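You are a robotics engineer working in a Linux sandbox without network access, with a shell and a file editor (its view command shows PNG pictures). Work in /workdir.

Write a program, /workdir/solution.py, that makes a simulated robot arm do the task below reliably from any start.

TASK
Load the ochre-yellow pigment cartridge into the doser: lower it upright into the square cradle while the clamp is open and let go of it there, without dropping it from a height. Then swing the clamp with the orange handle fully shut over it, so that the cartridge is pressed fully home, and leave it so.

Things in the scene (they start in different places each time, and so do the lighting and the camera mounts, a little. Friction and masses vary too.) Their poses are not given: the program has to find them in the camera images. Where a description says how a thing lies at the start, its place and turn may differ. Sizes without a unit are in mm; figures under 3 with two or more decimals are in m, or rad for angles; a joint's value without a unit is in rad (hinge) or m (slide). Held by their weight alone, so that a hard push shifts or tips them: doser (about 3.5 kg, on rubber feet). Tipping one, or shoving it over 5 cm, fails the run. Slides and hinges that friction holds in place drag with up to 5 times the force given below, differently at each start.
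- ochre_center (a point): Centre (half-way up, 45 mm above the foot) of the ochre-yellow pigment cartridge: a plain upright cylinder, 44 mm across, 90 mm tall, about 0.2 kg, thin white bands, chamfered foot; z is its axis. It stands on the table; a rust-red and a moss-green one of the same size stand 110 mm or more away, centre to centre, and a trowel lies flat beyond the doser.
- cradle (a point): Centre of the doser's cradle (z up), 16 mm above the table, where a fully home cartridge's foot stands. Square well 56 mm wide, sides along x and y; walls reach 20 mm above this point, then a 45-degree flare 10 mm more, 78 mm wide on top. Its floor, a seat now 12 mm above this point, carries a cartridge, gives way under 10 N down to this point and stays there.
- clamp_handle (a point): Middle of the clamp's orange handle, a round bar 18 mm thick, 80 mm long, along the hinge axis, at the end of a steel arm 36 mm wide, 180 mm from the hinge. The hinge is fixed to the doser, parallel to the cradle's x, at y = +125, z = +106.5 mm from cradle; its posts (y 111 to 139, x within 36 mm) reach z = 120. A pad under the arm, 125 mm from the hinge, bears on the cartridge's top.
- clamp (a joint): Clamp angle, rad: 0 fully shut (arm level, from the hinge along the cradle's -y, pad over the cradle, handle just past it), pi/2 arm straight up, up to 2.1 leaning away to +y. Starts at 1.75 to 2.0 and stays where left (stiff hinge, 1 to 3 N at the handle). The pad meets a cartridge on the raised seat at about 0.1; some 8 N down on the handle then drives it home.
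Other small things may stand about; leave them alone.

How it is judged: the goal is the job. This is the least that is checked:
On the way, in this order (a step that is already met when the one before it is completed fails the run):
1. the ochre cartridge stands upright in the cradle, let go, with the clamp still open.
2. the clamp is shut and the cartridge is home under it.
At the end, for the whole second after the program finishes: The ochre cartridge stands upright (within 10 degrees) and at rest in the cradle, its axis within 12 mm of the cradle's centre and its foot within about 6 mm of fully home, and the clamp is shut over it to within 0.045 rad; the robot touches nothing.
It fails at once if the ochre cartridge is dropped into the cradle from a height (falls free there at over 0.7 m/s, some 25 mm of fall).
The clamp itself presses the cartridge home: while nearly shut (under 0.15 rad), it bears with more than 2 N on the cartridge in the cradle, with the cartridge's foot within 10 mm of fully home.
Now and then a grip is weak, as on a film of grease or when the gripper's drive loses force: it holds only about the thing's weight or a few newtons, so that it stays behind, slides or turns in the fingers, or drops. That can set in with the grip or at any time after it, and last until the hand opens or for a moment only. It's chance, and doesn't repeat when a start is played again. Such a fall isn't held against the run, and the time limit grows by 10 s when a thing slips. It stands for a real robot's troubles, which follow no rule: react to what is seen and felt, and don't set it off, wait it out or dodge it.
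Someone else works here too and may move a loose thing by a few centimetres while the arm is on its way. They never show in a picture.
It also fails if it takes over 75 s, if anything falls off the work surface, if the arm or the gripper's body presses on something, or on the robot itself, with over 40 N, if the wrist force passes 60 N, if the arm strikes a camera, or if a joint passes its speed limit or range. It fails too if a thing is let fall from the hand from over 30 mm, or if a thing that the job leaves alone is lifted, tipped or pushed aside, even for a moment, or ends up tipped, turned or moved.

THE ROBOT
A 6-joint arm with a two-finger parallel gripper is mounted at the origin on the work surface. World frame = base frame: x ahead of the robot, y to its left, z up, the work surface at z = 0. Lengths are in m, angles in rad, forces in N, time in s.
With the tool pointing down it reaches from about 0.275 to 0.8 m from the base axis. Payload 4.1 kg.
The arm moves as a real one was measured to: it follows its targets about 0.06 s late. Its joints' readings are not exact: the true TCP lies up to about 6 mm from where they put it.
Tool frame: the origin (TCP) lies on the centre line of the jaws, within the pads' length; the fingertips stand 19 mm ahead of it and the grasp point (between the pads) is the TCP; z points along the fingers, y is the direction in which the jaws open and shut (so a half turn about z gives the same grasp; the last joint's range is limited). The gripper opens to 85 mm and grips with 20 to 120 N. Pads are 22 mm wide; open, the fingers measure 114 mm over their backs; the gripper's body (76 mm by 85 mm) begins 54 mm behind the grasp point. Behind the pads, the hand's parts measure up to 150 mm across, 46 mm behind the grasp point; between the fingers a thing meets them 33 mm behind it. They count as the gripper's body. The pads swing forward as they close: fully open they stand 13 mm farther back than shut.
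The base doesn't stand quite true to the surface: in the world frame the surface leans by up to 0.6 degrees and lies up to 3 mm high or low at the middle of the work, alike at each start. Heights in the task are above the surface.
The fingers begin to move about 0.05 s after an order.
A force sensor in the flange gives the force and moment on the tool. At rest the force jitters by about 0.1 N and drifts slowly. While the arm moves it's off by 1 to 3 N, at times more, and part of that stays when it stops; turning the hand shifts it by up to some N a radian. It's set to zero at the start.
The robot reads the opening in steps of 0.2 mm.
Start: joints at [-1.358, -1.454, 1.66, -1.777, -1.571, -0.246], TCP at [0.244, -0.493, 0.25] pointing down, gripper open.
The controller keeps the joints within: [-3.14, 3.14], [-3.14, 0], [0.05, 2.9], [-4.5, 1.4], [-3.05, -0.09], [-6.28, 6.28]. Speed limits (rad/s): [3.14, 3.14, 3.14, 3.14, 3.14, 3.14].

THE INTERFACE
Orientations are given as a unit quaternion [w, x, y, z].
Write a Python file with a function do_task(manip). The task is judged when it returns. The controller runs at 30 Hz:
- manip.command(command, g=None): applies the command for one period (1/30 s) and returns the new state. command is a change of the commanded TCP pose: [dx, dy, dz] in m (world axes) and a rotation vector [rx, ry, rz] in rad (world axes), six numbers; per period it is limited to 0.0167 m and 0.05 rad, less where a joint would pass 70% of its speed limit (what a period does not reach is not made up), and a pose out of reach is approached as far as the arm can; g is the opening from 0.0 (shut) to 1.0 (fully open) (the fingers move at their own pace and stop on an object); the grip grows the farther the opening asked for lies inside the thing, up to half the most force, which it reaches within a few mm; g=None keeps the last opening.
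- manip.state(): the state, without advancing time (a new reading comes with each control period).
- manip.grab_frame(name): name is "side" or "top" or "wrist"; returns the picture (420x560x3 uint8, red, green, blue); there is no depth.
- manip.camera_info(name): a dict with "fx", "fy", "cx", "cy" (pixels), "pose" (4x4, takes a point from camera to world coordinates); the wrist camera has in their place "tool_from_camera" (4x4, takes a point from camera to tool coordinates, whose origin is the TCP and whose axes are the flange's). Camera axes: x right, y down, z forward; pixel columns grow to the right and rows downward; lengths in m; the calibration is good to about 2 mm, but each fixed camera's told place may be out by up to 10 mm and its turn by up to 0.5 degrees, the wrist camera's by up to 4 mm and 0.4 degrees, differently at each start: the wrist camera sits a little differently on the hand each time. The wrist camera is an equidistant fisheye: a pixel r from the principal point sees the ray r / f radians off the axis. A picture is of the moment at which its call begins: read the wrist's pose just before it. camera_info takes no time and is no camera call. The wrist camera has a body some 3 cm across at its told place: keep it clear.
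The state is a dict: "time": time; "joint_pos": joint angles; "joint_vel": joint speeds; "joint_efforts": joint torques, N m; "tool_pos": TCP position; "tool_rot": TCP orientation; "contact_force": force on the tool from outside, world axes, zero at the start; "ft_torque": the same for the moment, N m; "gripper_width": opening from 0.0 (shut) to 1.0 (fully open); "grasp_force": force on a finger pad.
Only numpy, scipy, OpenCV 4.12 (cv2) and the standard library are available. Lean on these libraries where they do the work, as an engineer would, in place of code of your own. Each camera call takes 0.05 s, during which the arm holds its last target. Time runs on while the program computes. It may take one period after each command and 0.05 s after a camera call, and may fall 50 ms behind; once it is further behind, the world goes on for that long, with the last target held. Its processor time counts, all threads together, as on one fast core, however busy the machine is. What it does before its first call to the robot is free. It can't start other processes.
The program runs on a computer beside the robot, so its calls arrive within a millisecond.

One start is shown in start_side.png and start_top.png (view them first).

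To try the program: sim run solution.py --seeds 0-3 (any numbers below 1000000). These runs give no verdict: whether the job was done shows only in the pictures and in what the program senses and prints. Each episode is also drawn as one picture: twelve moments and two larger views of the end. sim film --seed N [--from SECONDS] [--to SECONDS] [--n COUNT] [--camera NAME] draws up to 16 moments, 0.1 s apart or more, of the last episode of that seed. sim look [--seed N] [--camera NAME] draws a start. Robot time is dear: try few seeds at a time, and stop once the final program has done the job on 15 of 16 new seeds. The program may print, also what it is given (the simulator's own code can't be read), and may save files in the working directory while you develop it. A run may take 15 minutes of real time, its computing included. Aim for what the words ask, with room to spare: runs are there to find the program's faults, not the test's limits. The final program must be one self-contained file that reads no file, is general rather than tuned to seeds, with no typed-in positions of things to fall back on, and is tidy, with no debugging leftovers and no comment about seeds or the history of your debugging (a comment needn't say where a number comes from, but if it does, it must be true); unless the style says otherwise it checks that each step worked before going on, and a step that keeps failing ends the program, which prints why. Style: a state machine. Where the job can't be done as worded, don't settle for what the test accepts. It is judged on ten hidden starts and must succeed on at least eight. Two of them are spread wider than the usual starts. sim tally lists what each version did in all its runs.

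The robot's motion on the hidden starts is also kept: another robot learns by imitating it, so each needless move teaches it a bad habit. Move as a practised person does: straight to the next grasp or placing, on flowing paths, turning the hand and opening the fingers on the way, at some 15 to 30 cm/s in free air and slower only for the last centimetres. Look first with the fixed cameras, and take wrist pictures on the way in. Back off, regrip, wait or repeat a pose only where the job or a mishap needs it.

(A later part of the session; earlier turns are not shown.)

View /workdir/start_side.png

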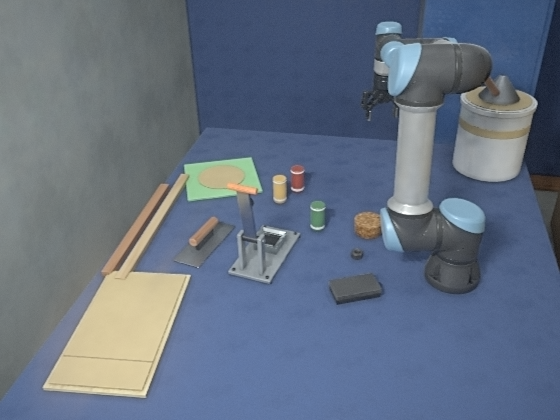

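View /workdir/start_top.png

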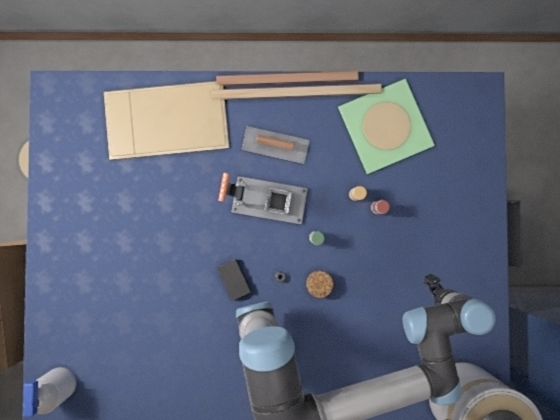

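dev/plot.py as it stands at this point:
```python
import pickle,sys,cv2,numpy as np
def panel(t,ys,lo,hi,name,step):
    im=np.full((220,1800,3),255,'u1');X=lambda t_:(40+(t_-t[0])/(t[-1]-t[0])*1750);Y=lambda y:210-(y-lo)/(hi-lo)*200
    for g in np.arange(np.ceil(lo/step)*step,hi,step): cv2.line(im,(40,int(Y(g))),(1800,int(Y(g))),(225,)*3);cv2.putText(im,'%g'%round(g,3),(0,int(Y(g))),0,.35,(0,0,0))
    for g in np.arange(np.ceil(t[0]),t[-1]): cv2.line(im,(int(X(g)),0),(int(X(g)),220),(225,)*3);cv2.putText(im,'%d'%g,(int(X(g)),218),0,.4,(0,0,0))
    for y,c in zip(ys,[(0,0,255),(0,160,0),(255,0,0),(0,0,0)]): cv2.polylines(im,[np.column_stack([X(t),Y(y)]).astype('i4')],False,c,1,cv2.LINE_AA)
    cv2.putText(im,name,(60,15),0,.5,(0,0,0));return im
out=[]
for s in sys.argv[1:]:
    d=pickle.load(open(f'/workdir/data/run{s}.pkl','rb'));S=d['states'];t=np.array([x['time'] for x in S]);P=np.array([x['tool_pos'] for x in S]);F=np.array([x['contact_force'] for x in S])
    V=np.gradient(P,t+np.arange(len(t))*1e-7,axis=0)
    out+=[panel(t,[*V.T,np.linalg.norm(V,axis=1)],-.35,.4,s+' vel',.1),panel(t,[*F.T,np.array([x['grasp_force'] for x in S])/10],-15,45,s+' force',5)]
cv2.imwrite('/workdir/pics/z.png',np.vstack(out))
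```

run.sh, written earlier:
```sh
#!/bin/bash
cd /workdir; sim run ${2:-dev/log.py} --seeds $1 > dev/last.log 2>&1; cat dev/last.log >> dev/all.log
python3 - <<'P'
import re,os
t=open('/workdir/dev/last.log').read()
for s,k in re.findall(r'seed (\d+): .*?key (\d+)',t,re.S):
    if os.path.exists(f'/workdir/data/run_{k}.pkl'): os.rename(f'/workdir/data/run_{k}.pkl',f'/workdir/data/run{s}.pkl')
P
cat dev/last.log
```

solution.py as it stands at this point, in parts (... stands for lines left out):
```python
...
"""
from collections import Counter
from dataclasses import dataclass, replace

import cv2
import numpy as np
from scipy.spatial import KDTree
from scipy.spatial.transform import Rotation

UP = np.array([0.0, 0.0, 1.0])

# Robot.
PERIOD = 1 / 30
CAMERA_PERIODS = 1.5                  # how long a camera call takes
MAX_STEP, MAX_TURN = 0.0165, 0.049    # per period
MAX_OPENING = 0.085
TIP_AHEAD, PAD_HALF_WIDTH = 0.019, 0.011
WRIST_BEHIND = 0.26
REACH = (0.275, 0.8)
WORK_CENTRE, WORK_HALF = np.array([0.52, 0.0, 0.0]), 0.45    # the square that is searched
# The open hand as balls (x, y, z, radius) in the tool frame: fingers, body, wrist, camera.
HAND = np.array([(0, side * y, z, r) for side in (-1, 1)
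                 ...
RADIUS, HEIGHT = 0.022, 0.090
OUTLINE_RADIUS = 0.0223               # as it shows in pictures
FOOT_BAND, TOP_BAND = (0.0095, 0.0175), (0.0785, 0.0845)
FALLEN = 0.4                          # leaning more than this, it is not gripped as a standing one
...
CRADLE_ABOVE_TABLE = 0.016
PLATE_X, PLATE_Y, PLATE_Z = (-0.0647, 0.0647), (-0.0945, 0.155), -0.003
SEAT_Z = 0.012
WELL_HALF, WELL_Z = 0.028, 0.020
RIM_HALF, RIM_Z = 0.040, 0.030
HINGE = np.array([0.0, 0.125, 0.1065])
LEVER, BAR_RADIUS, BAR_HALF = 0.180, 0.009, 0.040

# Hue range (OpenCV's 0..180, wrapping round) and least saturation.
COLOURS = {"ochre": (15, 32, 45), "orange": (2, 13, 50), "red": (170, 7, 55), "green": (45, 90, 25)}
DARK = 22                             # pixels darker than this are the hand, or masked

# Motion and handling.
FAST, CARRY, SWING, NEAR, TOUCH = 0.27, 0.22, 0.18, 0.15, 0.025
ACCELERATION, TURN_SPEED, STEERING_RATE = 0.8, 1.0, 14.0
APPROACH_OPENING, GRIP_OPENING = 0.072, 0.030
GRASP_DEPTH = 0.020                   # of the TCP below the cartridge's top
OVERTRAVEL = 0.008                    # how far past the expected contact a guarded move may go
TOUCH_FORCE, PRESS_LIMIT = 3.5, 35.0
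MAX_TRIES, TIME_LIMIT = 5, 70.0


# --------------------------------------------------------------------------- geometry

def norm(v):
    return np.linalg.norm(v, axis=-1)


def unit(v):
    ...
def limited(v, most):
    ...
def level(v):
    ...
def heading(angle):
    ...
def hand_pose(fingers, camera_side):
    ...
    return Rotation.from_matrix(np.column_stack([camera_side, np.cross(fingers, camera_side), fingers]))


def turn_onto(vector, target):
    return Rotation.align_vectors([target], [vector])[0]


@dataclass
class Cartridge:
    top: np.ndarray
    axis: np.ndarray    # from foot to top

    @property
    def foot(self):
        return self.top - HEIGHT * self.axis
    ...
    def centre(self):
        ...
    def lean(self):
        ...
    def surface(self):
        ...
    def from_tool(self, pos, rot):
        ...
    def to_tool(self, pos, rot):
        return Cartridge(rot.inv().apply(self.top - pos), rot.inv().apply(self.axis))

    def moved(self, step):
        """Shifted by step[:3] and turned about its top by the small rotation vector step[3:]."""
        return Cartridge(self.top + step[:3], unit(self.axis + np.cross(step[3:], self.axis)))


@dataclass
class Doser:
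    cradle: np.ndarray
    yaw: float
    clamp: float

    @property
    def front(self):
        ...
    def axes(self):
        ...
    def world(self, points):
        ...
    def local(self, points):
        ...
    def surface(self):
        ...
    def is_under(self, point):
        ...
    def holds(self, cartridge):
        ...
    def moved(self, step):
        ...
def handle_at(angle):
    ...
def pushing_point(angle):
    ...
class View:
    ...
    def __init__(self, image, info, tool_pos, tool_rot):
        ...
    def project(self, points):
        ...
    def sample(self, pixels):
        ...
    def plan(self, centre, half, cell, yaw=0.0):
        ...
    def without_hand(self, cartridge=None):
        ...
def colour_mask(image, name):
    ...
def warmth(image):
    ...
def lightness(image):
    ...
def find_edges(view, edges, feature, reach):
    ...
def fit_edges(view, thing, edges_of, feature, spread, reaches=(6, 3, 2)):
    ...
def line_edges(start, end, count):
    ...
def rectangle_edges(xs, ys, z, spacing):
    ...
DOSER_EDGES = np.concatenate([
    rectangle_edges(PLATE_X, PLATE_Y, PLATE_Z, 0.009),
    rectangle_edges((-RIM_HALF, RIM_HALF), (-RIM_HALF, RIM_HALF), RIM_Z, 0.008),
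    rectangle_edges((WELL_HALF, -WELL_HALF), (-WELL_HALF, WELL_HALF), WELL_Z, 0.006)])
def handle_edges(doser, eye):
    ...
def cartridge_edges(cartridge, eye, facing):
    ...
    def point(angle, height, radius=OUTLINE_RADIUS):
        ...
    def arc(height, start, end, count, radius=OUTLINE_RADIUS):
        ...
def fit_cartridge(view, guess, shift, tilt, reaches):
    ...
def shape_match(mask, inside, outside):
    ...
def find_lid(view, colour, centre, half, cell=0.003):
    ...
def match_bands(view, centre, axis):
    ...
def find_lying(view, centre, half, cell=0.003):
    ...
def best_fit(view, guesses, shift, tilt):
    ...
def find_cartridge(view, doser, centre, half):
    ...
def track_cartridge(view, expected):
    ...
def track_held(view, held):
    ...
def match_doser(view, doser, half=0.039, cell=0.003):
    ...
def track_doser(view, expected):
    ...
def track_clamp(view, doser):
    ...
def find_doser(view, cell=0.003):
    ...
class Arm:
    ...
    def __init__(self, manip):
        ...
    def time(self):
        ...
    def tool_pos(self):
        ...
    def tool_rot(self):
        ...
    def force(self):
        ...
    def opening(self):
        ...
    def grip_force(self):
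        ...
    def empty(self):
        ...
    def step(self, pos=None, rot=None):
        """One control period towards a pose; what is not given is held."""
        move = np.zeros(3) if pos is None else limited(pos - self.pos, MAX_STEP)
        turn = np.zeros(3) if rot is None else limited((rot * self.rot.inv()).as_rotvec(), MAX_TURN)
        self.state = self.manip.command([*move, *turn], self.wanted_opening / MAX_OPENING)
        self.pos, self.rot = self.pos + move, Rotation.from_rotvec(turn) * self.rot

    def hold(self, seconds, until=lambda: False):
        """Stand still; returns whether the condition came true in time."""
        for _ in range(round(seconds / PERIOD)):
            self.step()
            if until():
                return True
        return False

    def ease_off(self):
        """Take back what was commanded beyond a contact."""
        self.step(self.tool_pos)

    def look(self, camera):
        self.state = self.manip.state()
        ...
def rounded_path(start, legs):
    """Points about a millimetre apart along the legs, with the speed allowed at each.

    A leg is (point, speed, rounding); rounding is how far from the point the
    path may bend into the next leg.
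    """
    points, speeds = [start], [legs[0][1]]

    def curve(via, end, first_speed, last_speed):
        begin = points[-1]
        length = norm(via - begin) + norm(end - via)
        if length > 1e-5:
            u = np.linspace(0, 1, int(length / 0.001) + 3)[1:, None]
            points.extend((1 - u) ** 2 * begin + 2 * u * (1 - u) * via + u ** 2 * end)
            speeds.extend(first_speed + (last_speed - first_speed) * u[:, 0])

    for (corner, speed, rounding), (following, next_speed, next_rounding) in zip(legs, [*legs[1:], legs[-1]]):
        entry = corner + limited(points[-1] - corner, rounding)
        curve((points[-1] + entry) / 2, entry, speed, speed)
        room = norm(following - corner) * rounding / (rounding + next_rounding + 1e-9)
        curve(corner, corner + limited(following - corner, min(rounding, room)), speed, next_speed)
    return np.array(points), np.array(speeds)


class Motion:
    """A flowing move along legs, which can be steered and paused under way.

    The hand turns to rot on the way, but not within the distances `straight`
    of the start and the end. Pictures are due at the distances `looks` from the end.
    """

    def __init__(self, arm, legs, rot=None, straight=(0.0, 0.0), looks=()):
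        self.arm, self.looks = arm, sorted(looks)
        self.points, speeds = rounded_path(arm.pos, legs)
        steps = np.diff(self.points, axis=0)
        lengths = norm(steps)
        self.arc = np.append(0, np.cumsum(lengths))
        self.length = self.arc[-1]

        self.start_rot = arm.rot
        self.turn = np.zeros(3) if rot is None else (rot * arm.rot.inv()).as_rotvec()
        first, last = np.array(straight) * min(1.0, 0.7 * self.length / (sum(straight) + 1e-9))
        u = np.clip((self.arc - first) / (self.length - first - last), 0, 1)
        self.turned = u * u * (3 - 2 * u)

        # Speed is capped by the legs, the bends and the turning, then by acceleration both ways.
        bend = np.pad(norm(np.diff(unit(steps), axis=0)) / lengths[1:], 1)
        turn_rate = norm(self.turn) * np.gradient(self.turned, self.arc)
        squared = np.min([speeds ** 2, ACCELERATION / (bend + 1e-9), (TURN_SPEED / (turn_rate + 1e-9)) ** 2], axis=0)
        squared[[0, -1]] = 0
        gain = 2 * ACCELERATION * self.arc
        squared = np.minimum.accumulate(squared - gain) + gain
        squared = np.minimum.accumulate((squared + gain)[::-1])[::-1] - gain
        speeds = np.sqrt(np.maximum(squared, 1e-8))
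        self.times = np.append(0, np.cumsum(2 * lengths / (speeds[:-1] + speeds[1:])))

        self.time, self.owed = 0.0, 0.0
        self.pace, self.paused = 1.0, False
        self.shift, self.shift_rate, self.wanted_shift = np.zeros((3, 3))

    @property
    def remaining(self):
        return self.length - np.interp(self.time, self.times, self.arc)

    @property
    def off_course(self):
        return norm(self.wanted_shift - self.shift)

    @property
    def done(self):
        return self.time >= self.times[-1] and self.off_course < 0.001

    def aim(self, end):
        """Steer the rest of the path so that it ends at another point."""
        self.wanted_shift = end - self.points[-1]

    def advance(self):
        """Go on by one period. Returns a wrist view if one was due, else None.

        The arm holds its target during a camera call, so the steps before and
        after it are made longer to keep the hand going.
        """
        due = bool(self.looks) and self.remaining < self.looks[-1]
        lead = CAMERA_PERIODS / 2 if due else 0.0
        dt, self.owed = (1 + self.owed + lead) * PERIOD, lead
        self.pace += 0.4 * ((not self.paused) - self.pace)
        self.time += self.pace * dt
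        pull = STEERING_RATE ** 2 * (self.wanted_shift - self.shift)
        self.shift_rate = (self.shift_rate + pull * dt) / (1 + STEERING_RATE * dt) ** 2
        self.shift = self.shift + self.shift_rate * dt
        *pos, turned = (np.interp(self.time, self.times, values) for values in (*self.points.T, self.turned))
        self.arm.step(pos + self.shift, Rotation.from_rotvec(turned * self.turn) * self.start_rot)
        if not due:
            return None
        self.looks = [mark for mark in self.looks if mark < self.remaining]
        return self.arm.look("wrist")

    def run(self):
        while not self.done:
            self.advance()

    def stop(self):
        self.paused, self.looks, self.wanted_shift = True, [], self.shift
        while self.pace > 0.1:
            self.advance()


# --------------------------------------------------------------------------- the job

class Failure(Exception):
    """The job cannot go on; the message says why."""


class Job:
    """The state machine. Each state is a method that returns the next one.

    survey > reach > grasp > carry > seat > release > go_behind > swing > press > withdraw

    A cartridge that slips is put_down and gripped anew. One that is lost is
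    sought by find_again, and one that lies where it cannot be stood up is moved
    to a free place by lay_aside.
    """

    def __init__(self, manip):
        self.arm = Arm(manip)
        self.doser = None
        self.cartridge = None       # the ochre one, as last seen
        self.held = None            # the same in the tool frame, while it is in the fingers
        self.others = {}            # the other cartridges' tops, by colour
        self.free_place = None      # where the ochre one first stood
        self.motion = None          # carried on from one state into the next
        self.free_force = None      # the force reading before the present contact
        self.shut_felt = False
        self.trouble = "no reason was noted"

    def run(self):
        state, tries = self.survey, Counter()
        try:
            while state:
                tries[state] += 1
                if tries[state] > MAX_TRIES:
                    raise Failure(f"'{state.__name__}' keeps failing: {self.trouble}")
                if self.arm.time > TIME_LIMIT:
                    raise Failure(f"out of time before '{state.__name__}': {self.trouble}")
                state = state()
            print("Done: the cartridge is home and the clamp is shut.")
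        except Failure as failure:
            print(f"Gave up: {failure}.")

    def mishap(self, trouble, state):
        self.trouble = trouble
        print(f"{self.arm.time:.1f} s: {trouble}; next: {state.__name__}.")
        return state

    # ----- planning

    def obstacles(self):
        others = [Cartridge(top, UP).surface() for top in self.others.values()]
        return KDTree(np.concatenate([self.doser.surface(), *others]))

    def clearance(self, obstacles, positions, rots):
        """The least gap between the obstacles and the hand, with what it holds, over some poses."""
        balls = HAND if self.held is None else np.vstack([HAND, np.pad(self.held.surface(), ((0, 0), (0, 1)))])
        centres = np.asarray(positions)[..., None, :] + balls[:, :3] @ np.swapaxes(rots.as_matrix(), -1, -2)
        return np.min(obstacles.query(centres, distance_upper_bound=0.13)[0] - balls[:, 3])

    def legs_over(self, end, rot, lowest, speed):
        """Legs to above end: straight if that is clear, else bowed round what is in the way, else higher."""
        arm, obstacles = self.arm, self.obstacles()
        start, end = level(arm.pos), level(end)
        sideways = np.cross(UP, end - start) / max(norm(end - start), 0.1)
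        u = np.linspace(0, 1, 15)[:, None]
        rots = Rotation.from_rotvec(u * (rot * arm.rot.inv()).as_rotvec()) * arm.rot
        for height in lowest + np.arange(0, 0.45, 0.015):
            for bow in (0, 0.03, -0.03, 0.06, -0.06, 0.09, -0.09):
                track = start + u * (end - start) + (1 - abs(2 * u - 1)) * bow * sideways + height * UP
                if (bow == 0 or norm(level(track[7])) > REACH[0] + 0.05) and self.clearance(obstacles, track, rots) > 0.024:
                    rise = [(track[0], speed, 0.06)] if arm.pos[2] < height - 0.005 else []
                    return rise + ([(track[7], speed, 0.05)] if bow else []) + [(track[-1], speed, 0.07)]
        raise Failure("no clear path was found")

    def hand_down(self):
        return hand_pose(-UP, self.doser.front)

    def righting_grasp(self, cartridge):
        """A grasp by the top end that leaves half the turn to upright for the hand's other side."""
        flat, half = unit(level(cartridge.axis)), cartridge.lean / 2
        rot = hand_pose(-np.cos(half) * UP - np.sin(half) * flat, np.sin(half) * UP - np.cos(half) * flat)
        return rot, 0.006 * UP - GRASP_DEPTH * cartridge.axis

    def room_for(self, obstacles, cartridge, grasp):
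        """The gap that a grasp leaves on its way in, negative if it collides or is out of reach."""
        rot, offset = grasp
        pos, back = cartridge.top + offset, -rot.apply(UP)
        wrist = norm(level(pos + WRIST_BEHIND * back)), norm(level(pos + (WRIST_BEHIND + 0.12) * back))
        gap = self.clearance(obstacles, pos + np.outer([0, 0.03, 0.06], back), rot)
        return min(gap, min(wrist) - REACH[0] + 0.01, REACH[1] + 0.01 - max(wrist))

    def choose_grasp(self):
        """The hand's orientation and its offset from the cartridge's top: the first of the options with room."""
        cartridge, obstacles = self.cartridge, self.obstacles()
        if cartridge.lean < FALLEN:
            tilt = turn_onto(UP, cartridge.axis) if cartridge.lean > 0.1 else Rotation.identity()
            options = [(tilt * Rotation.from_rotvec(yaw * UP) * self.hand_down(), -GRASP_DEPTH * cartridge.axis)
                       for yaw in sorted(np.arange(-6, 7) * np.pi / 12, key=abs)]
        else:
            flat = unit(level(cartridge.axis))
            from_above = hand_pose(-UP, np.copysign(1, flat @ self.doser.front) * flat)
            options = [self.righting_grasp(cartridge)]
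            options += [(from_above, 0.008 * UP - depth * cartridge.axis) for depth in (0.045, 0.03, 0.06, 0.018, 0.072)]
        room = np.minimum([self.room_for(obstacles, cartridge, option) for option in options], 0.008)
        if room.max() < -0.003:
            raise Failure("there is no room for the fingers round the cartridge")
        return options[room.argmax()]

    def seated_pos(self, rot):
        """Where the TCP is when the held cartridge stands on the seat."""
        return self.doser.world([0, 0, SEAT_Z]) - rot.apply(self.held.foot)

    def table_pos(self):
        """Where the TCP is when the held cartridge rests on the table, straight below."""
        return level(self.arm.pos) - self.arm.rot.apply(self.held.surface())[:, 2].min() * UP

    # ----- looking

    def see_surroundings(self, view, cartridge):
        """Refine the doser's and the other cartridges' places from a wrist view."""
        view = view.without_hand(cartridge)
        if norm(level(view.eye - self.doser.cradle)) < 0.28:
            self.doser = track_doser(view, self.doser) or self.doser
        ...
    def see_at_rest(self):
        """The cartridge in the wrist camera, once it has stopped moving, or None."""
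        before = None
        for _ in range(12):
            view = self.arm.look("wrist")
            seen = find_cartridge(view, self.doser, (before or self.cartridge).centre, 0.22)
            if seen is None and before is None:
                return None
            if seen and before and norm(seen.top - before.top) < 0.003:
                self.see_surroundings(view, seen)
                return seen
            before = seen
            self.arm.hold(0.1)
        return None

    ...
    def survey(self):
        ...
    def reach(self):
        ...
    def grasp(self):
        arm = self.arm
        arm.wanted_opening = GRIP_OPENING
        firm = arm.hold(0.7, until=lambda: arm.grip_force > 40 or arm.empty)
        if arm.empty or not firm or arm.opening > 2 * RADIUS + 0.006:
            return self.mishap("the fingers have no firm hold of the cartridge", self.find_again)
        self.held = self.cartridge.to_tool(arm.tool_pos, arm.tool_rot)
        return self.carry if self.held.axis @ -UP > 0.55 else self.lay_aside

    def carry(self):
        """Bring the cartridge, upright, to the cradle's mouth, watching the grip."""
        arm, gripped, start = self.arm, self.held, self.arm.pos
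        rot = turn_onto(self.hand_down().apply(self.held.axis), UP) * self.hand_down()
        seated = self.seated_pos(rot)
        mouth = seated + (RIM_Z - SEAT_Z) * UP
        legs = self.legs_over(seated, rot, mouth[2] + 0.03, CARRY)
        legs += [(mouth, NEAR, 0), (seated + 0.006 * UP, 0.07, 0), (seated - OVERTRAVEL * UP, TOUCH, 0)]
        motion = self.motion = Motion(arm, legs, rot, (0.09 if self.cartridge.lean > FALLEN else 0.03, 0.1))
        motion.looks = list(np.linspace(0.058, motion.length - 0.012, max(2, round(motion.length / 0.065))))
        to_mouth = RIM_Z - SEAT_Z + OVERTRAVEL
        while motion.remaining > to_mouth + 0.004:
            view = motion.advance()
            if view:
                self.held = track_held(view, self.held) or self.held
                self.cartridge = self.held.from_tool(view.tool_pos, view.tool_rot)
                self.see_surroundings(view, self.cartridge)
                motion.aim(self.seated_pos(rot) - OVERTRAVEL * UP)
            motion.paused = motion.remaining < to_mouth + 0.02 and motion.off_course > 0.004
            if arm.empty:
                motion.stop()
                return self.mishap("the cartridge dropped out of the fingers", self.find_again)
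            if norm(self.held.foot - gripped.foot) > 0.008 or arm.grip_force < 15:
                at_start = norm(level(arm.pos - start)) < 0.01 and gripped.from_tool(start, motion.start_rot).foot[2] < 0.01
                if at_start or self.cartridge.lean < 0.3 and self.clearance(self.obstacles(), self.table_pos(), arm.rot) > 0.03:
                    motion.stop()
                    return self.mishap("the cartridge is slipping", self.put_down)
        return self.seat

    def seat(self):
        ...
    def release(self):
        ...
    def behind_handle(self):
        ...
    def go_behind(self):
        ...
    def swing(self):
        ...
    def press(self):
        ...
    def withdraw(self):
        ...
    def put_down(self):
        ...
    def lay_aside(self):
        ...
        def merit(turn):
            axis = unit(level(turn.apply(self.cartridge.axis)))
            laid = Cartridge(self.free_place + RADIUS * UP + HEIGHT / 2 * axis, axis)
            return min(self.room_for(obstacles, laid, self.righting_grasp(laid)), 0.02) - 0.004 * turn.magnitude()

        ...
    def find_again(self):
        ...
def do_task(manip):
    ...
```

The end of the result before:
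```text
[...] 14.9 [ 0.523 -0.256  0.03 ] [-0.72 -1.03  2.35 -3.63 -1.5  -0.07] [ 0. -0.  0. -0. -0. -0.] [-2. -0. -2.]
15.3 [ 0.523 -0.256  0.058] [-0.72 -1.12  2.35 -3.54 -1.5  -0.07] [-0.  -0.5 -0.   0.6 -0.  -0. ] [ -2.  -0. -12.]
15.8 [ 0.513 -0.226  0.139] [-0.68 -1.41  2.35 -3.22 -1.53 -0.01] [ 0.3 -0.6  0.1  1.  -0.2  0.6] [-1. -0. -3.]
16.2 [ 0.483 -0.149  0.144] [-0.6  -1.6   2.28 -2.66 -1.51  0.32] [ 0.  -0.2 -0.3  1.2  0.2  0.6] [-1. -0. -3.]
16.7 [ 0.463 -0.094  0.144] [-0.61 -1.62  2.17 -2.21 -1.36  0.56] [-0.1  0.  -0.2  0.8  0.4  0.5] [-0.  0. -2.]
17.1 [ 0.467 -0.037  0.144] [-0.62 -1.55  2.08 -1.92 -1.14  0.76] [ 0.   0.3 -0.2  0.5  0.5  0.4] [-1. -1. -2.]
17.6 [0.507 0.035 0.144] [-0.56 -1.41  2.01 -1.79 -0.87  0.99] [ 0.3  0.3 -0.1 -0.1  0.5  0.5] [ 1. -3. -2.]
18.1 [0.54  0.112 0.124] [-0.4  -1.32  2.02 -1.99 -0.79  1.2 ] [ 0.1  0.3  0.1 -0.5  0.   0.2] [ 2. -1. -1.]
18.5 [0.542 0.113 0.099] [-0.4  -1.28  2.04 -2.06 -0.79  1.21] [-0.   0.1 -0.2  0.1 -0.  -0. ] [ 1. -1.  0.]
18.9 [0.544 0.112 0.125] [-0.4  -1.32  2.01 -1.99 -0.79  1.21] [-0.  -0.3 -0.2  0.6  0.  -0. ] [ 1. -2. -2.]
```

```bash
cd /workdir; python3 - <<'E'
exec(open('/workdir/dev/ed.py').read())
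rep('''@dataclass
class Cartridge:''','''def turning(start, end, shares):
    """The hand's orientations at shares of the way from start to end.

    Tilt and yaw change separately, and the yaw never passes the point opposite
    its rest direction, so that the last joint cannot wind up to its limit.
    """
    rest = hand_pose(-UP, heading(-np.pi / 2))
    tilts = [turn_onto(UP, -rot.apply(UP)) for rot in (start, end)]
    yaws = [(tilt.inv() * rot * rest.inv()).as_rotvec() for tilt, rot in zip(tilts, (start, end))]
    weights = np.column_stack([1 - shares, shares])
    return Rotation.from_rotvec(weights @ [tilt.as_rotvec() for tilt in tilts]) * Rotation.from_rotvec(weights @ yaws) * rest


@dataclass
class Cartridge:''')
between("        self.start_rot = arm.rot","        # Speed is capped",'''        first, last = np.array(straight) * min(1.0, 0.7 * self.length / (sum(straight) + 1e-9))
        u = np.clip((self.arc - first) / (self.length - first - last), 0, 1)
        rots = turning(arm.rot, arm.rot if rot is None else rot, u * u * (3 - 2 * u))

''')
rep("turn_rate = norm(self.turn) * np.gradient(self.turned, self.arc)","turn_rate = np.append(0, (rots[1:] * rots[:-1].inv()).magnitude() / lengths)")
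rep('''        self.time, self.owed = 0.0, 0.0''','''        self.rot_at = Slerp(self.times, rots)

        self.time, self.owed = 0.0, 0.0'''.replace("        self.rot_at","@@"))
rep("\n\n@@","\n        self.rot_at")
rep("import Rotation","import Rotation, Slerp")
rep("self.time += self.pace * dt","self.time = min(self.time + self.pace * dt, self.times[-1])")
between("        *pos, turned =","        if not due:",'''        pos = [np.interp(self.time, self.times, values) for values in self.points.T]
        self.arm.step(pos + self.shift, self.rot_at(self.time))
''')
rep("rots = Rotation.from_rotvec(u * (rot * arm.rot.inv()).as_rotvec()) * arm.rot","rots = turning(arm.rot, rot, u[:, 0])")
rep('''Rotation.from_rotvec(turn) * self.rot

    def hold''','''Rotation.from_rotvec(turn) * self.rot
        if norm(self.tool_pos - self.pos) > MAX_LAG:
            self.manip.command([*limited(self.tool_pos - self.pos, MAX_STEP), 0, 0, 0])
            raise Failure("the arm does not follow its path")

    def hold'''.replace('''            self.manip.command([*limited(self.tool_pos - self.pos, MAX_STEP), 0, 0, 0])\n''',''))
rep('''    def ease_off(self):''','''    def take_bearings(self):
        """At rest: forget any part of past commands that the controller did not carry out."""
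        self.pos, self.rot = self.tool_pos, self.tool_rot

    def ease_off(self):''')
rep("MAX_OPENING = 0.085","MAX_LAG = 0.05                        # of the TCP behind its target\nMAX_OPENING = 0.085")
rep("0.8, 1.0, 14.0","0.8, 0.9, 14.0")
rep('''class Failure(Exception):
    """The job cannot go on; the message says why."""


''','')
rep('''# --------------------------------------------------------------------------- geometry''','''class Failure(Exception):
    """The job cannot go on; the message says why."""


# --------------------------------------------------------------------------- geometry''')
rep('''        self.held = self.cartridge.to_tool(''','''        arm.take_bearings()
        self.held = self.cartridge.to_tool(''')
rep('''                self.see_surroundings(view, seen)
                return seen''','''                self.see_surroundings(view, seen)
                self.arm.take_bearings()
                return seen''')
rep('''        return min(gap, min(wrist) - REACH[0] + 0.01, REACH[1] + 0.01 - max(wrist))''','''        leans_to_base = back @ unit(level(pos)) < -0.4    # the forearm would hang low over the table
        return -1.0 if leans_to_base else min(gap, min(wrist) - REACH[0] + 0.01, REACH[1] + 0.01 - max(wrist))''')
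rep("from_above = hand_pose(-UP, np.copysign(1, flat @ self.doser.front) * flat)","from_above = hand_pose(-UP, np.copysign(1, flat @ self.arm.rot.apply([1, 0, 0])) * flat)")
rep('''        room = np.minimum([self.room_for(obstacles, cartridge, option) for option in options], 0.008)
        if room.max() < -0.003:
            raise Failure("there is no room for the fingers round the cartridge")
        return options[room.argmax()]''','''        rooms = []
        for option in options:
            rooms.append(self.room_for(obstacles, cartridge, option))
            if rooms[-1] > 0.008:
                break
        if max(rooms) < -0.003:
            raise Failure("there is no room for the fingers round the cartridge")
        return options[np.argmax(rooms)]''')
rep("0.02) - 0.004 * turn.magnitude()","0.03) - 0.003 * axis @ self.doser.front")
rep("arm, gripped, start = self.arm, self.held, self.arm.pos","arm, gripped, start = self.arm, self.held, self.cartridge")
rep('''                at_start = norm(level(arm.pos - start)) < 0.01 and gripped.from_tool(start, motion.start_rot).foot[2] < 0.01
                if at_start or self.cartridge.lean < 0.3 and self.clearance(self.obstacles(), self.table_pos(), arm.rot) > 0.03:
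                    motion.stop()
                    return self.mishap("the cartridge is slipping", self.put_down)
''','''                left_behind = norm(self.cartridge.foot - start.foot) < 0.01
                if left_behind or self.room_below():
                    motion.stop()
                    return self.mishap("the cartridge is slipping", self.find_again if left_behind else self.put_down)
''')
rep('''    # ----- looking
''','''    def room_below(self):
        """Whether the held cartridge could be stood on the table from here."""
        return self.cartridge.lean < 0.3 and self.clearance(self.obstacles(), self.table_pos(), self.arm.rot) > 0.03

    # ----- looking
''')
save()
E
grep -n "rot_at" -B2 -A2 solution.py | head -20
F='grep -v -e track_ -e key'
echo "topple 0 0 47 2.0 0 0" > dev/fault.txt; dev/run.sh 15-16 dev/fault.py | $F
echo "topple 0 0 47 -2.4 0 0" > dev/fault.txt; dev/run.sh 17-18 dev/fault.py | $F
echo "offset 0.009 0.008" > dev/fault.txt; dev/run.sh 19-19 dev/fault.py | $F; python3 dev/plot.py 11 19 15
```

View /workdir/pics/z.png

```text
633-        speeds = np.sqrt(np.maximum(squared, 1e-8))
634-        self.times = np.append(0, np.cumsum(2 * lengths / (speeds[:-1] + speeds[1:])))
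635:        self.rot_at = Slerp(self.times, rots)
636-
637-        self.time, self.owed = 0.0, 0.0
--
670-        self.shift = self.shift + self.shift_rate * dt
671-        pos = [np.interp(self.time, self.times, values) for values in self.points.T]
672:        self.arm.step(pos + self.shift, self.rot_at(self.time))
673-        if not due:
674-            return None
seed 15: ran (38.8 s, 0.62 s of it while the program computed)
  peaks (forces smoothed over 0.04 s; joint_speed as a share of its limit): {'wrist_N': 26.61, 'joint_speed': 0.44}
  printed:
     0.00 survey 
     0.00 reach 
     2.69 grasp 
     9.03 find_again 
         find_cartridge C[ 0.5626 -0.2607  0.0237] [-0.99 -0.12 -0.  ]
         find_cartridge C[ 0.5627 -0.2609  0.0237] [-0.99 -0.12 -0.  ]
     9.28 reach 
     12.12 grasp 
     12.38 lay_aside 
     17.65 put_down 
     18.43 find_again 
         find_cartridge C[ 0.6307 -0.2129  0.0226] [ 0.39  0.92 -0.01]
         find_cartridge C[ 0.6307 -0.2133  0.0219] [ 0.39  0.92 -0.02]
     18.86 reach 
     24.56 grasp 
     24.82 carry 
    25.3 s: the cartridge is slipping; next: find_again.
     25.27 find_again 
         find_cartridge C[ 0.6421 -0.2087  0.0239] [0.38 0.92 0.01]
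         find_cartridge C[ 0.642  -0.2088  0.0237] [0.38 0.92 0.01]
     25.73 reach 
     27.99 grasp 
     28.26 carry 
     31.23 seat 
     31.66 release dz [0.0001 0.0001 0.0011] F [-1.  -2.4  8.9]
     31.79 go_behind 
     33.98 swing 
     36.04 press 
     36.84 withdraw dz -0.0031 felt True give [ 0.      0.0002 -0.    ]
    Done: the cartridge is home and the clamp is shut.
seed 16: ran (28.38 s, 0.9 s of it while the program computed)
  peaks (forces smoothed over 0.04 s; joint_speed as a share of its limit): {'wrist_N': 22.47, 'joint_speed': 0.38}; upsets: ['ochre was moved 20 mm at 1.1 s']
  printed:
     0.00 survey 
     0.00 reach 
     2.50 grasp 
     8.83 find_again 
         find_cartridge C[ 0.4789 -0.2346  0.0244] [-0.94 -0.33  0.  ]
         find_cartridge C[ 0.479  -0.2345  0.0244] [-0.94 -0.33  0.  ]
     9.09 reach 
     11.88 grasp 
     12.14 lay_aside 
     17.48 put_down 
     18.26 find_again 
         find_cartridge C[ 0.5106 -0.1871  0.019 ] [ 0.18  0.98 -0.04]
         find_cartridge C[ 0.5106 -0.1867  0.0196] [ 0.18  0.98 -0.03]
     18.72 reach 
     19.03 grasp 
     19.30 lay_aside 
     20.13 put_down 
     21.02 find_again 
         find_cartridge C[ 0.5111 -0.184   0.02  ] [ 0.18  0.98 -0.03]
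         find_cartridge C[ 0.5107 -0.1851  0.0179] [ 0.18  0.98 -0.05]
     21.43 reach 
     21.78 grasp 
     22.05 lay_aside 
     22.92 put_down 
     23.80 find_again 
         find_cartridge C[ 0.511  -0.1832  0.0203] [ 0.17  0.98 -0.03]
         find_cartridge C[ 0.5109 -0.1833  0.0201] [ 0.17  0.98 -0.03]
     24.22 reach 
     24.47 grasp 
     24.73 lay_aside 
     25.60 put_down 
     26.48 find_again 
         find_cartridge C[ 0.5106 -0.1837  0.0199] [ 0.17  0.98 -0.03]
         find_cartridge C[ 0.5104 -0.1839  0.0195] [ 0.17  0.98 -0.03]
    Gave up: 'reach' keeps failing: no reason was noted.
seed 15 drawn, picture: /workdir/pics/film_38_15.png
seed 16 drawn, picture: /workdir/pics/film_38_16.png
2 run
seed 17: ran (32.74 s, 0.46 s of it while the program computed)
  peaks (forces smoothed over 0.04 s; joint_speed as a share of its limit): {'wrist_N': 18.85, 'joint_speed': 0.52}
  printed:
     0.00 survey 
     0.00 reach 
     2.00 grasp 
     9.13 find_again 
         find_cartridge C[ 0.5078 -0.4484  0.0229] [ 0.62 -0.78 -0.01]
         find_cartridge C[ 0.5078 -0.4485  0.0233] [ 0.62 -0.78 -0.  ]
     9.39 reach 
     11.76 grasp 
     12.03 lay_aside 
     15.06 put_down 
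     15.84 find_again 
         find_cartridge C[ 0.4767 -0.3447  0.0228] [0.37 0.93 0.  ]
         find_cartridge C[ 0.4768 -0.3446  0.0231] [0.37 0.93 0.01]
     16.29 reach 
     21.96 grasp 
     22.23 carry 
     25.18 seat 
     25.61 release dz [0.0001 0.     0.0013] F [-2.3 -2.5  8.7]
     25.74 go_behind 
     27.93 swing 
     29.96 press 
     30.79 withdraw dz -0.0020 felt True give [ 0.      0.0004 -0.0001]
    Done: the cartridge is home and the clamp is shut.
seed 18: ran (33.46 s, 0.46 s of it while the program computed)
  peaks (forces smoothed over 0.04 s; joint_speed as a share of its limit): {'wrist_N': 30.4, 'joint_speed': 0.46}; upsets: ['ochre was moved 35 mm at 1.2 s']
  printed:
     0.00 survey 
     0.00 reach 
     2.33 grasp 
     9.46 find_again 
         find_cartridge C[ 0.5601 -0.3368  0.0258] [ 0.48 -0.88  0.01]
         find_cartridge C[ 0.5601 -0.3368  0.0258] [ 0.48 -0.88  0.01]
     9.72 reach 
     12.08 grasp 
     12.35 lay_aside 
     14.78 put_down 
     15.50 find_again 
         find_cartridge C[ 0.4701 -0.3289  0.0214] [-0.87 -0.49 -0.02]
         find_cartridge C[ 0.4696 -0.3291  0.0223] [-0.87 -0.48 -0.02]
     15.96 reach 
     21.66 grasp 
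     21.93 carry 
     25.91 seat 
     26.27 release dz [0.0001 0.0001 0.0033] F [-1.4 -1.3  8.5]
     26.41 go_behind 
     28.59 swing 
     30.66 press 
     31.52 withdraw dz -0.0039 felt True give [-0.0002 -0.0008  0.0001]
    Done: the cartridge is home and the clamp is shut.
seed 17 drawn, picture: /workdir/pics/film_40_17.png
seed 18 drawn, picture: /workdir/pics/film_40_18.png
2 run
seed 19: ran (12.71 s, 0.07 s of it while the program computed)
  peaks (forces smoothed over 0.04 s; joint_speed as a share of its limit): {'wrist_N': 37.13, 'joint_speed': 0.42}
  printed:
     0.00 survey 
     0.00 reach 
     2.79 grasp 
     3.06 carry 
     4.54 seat 
    4.8 s: the cartridge does not go into the cradle; next: carry.
     4.78 carry 
     5.47 seat 
     5.81 release dz [-0.     -0.0015  0.005 ] F [-3.2 -8.8 10.6]
     5.94 go_behind 
     7.96 swing 
     9.93 press 
     10.82 withdraw dz -0.0035 felt True give [-0.     -0.0002  0.    ]
    Done: the cartridge is home and the clamp is shut.
seed 19 drawn, picture: /workdir/pics/film_41_19.png
1 run
```

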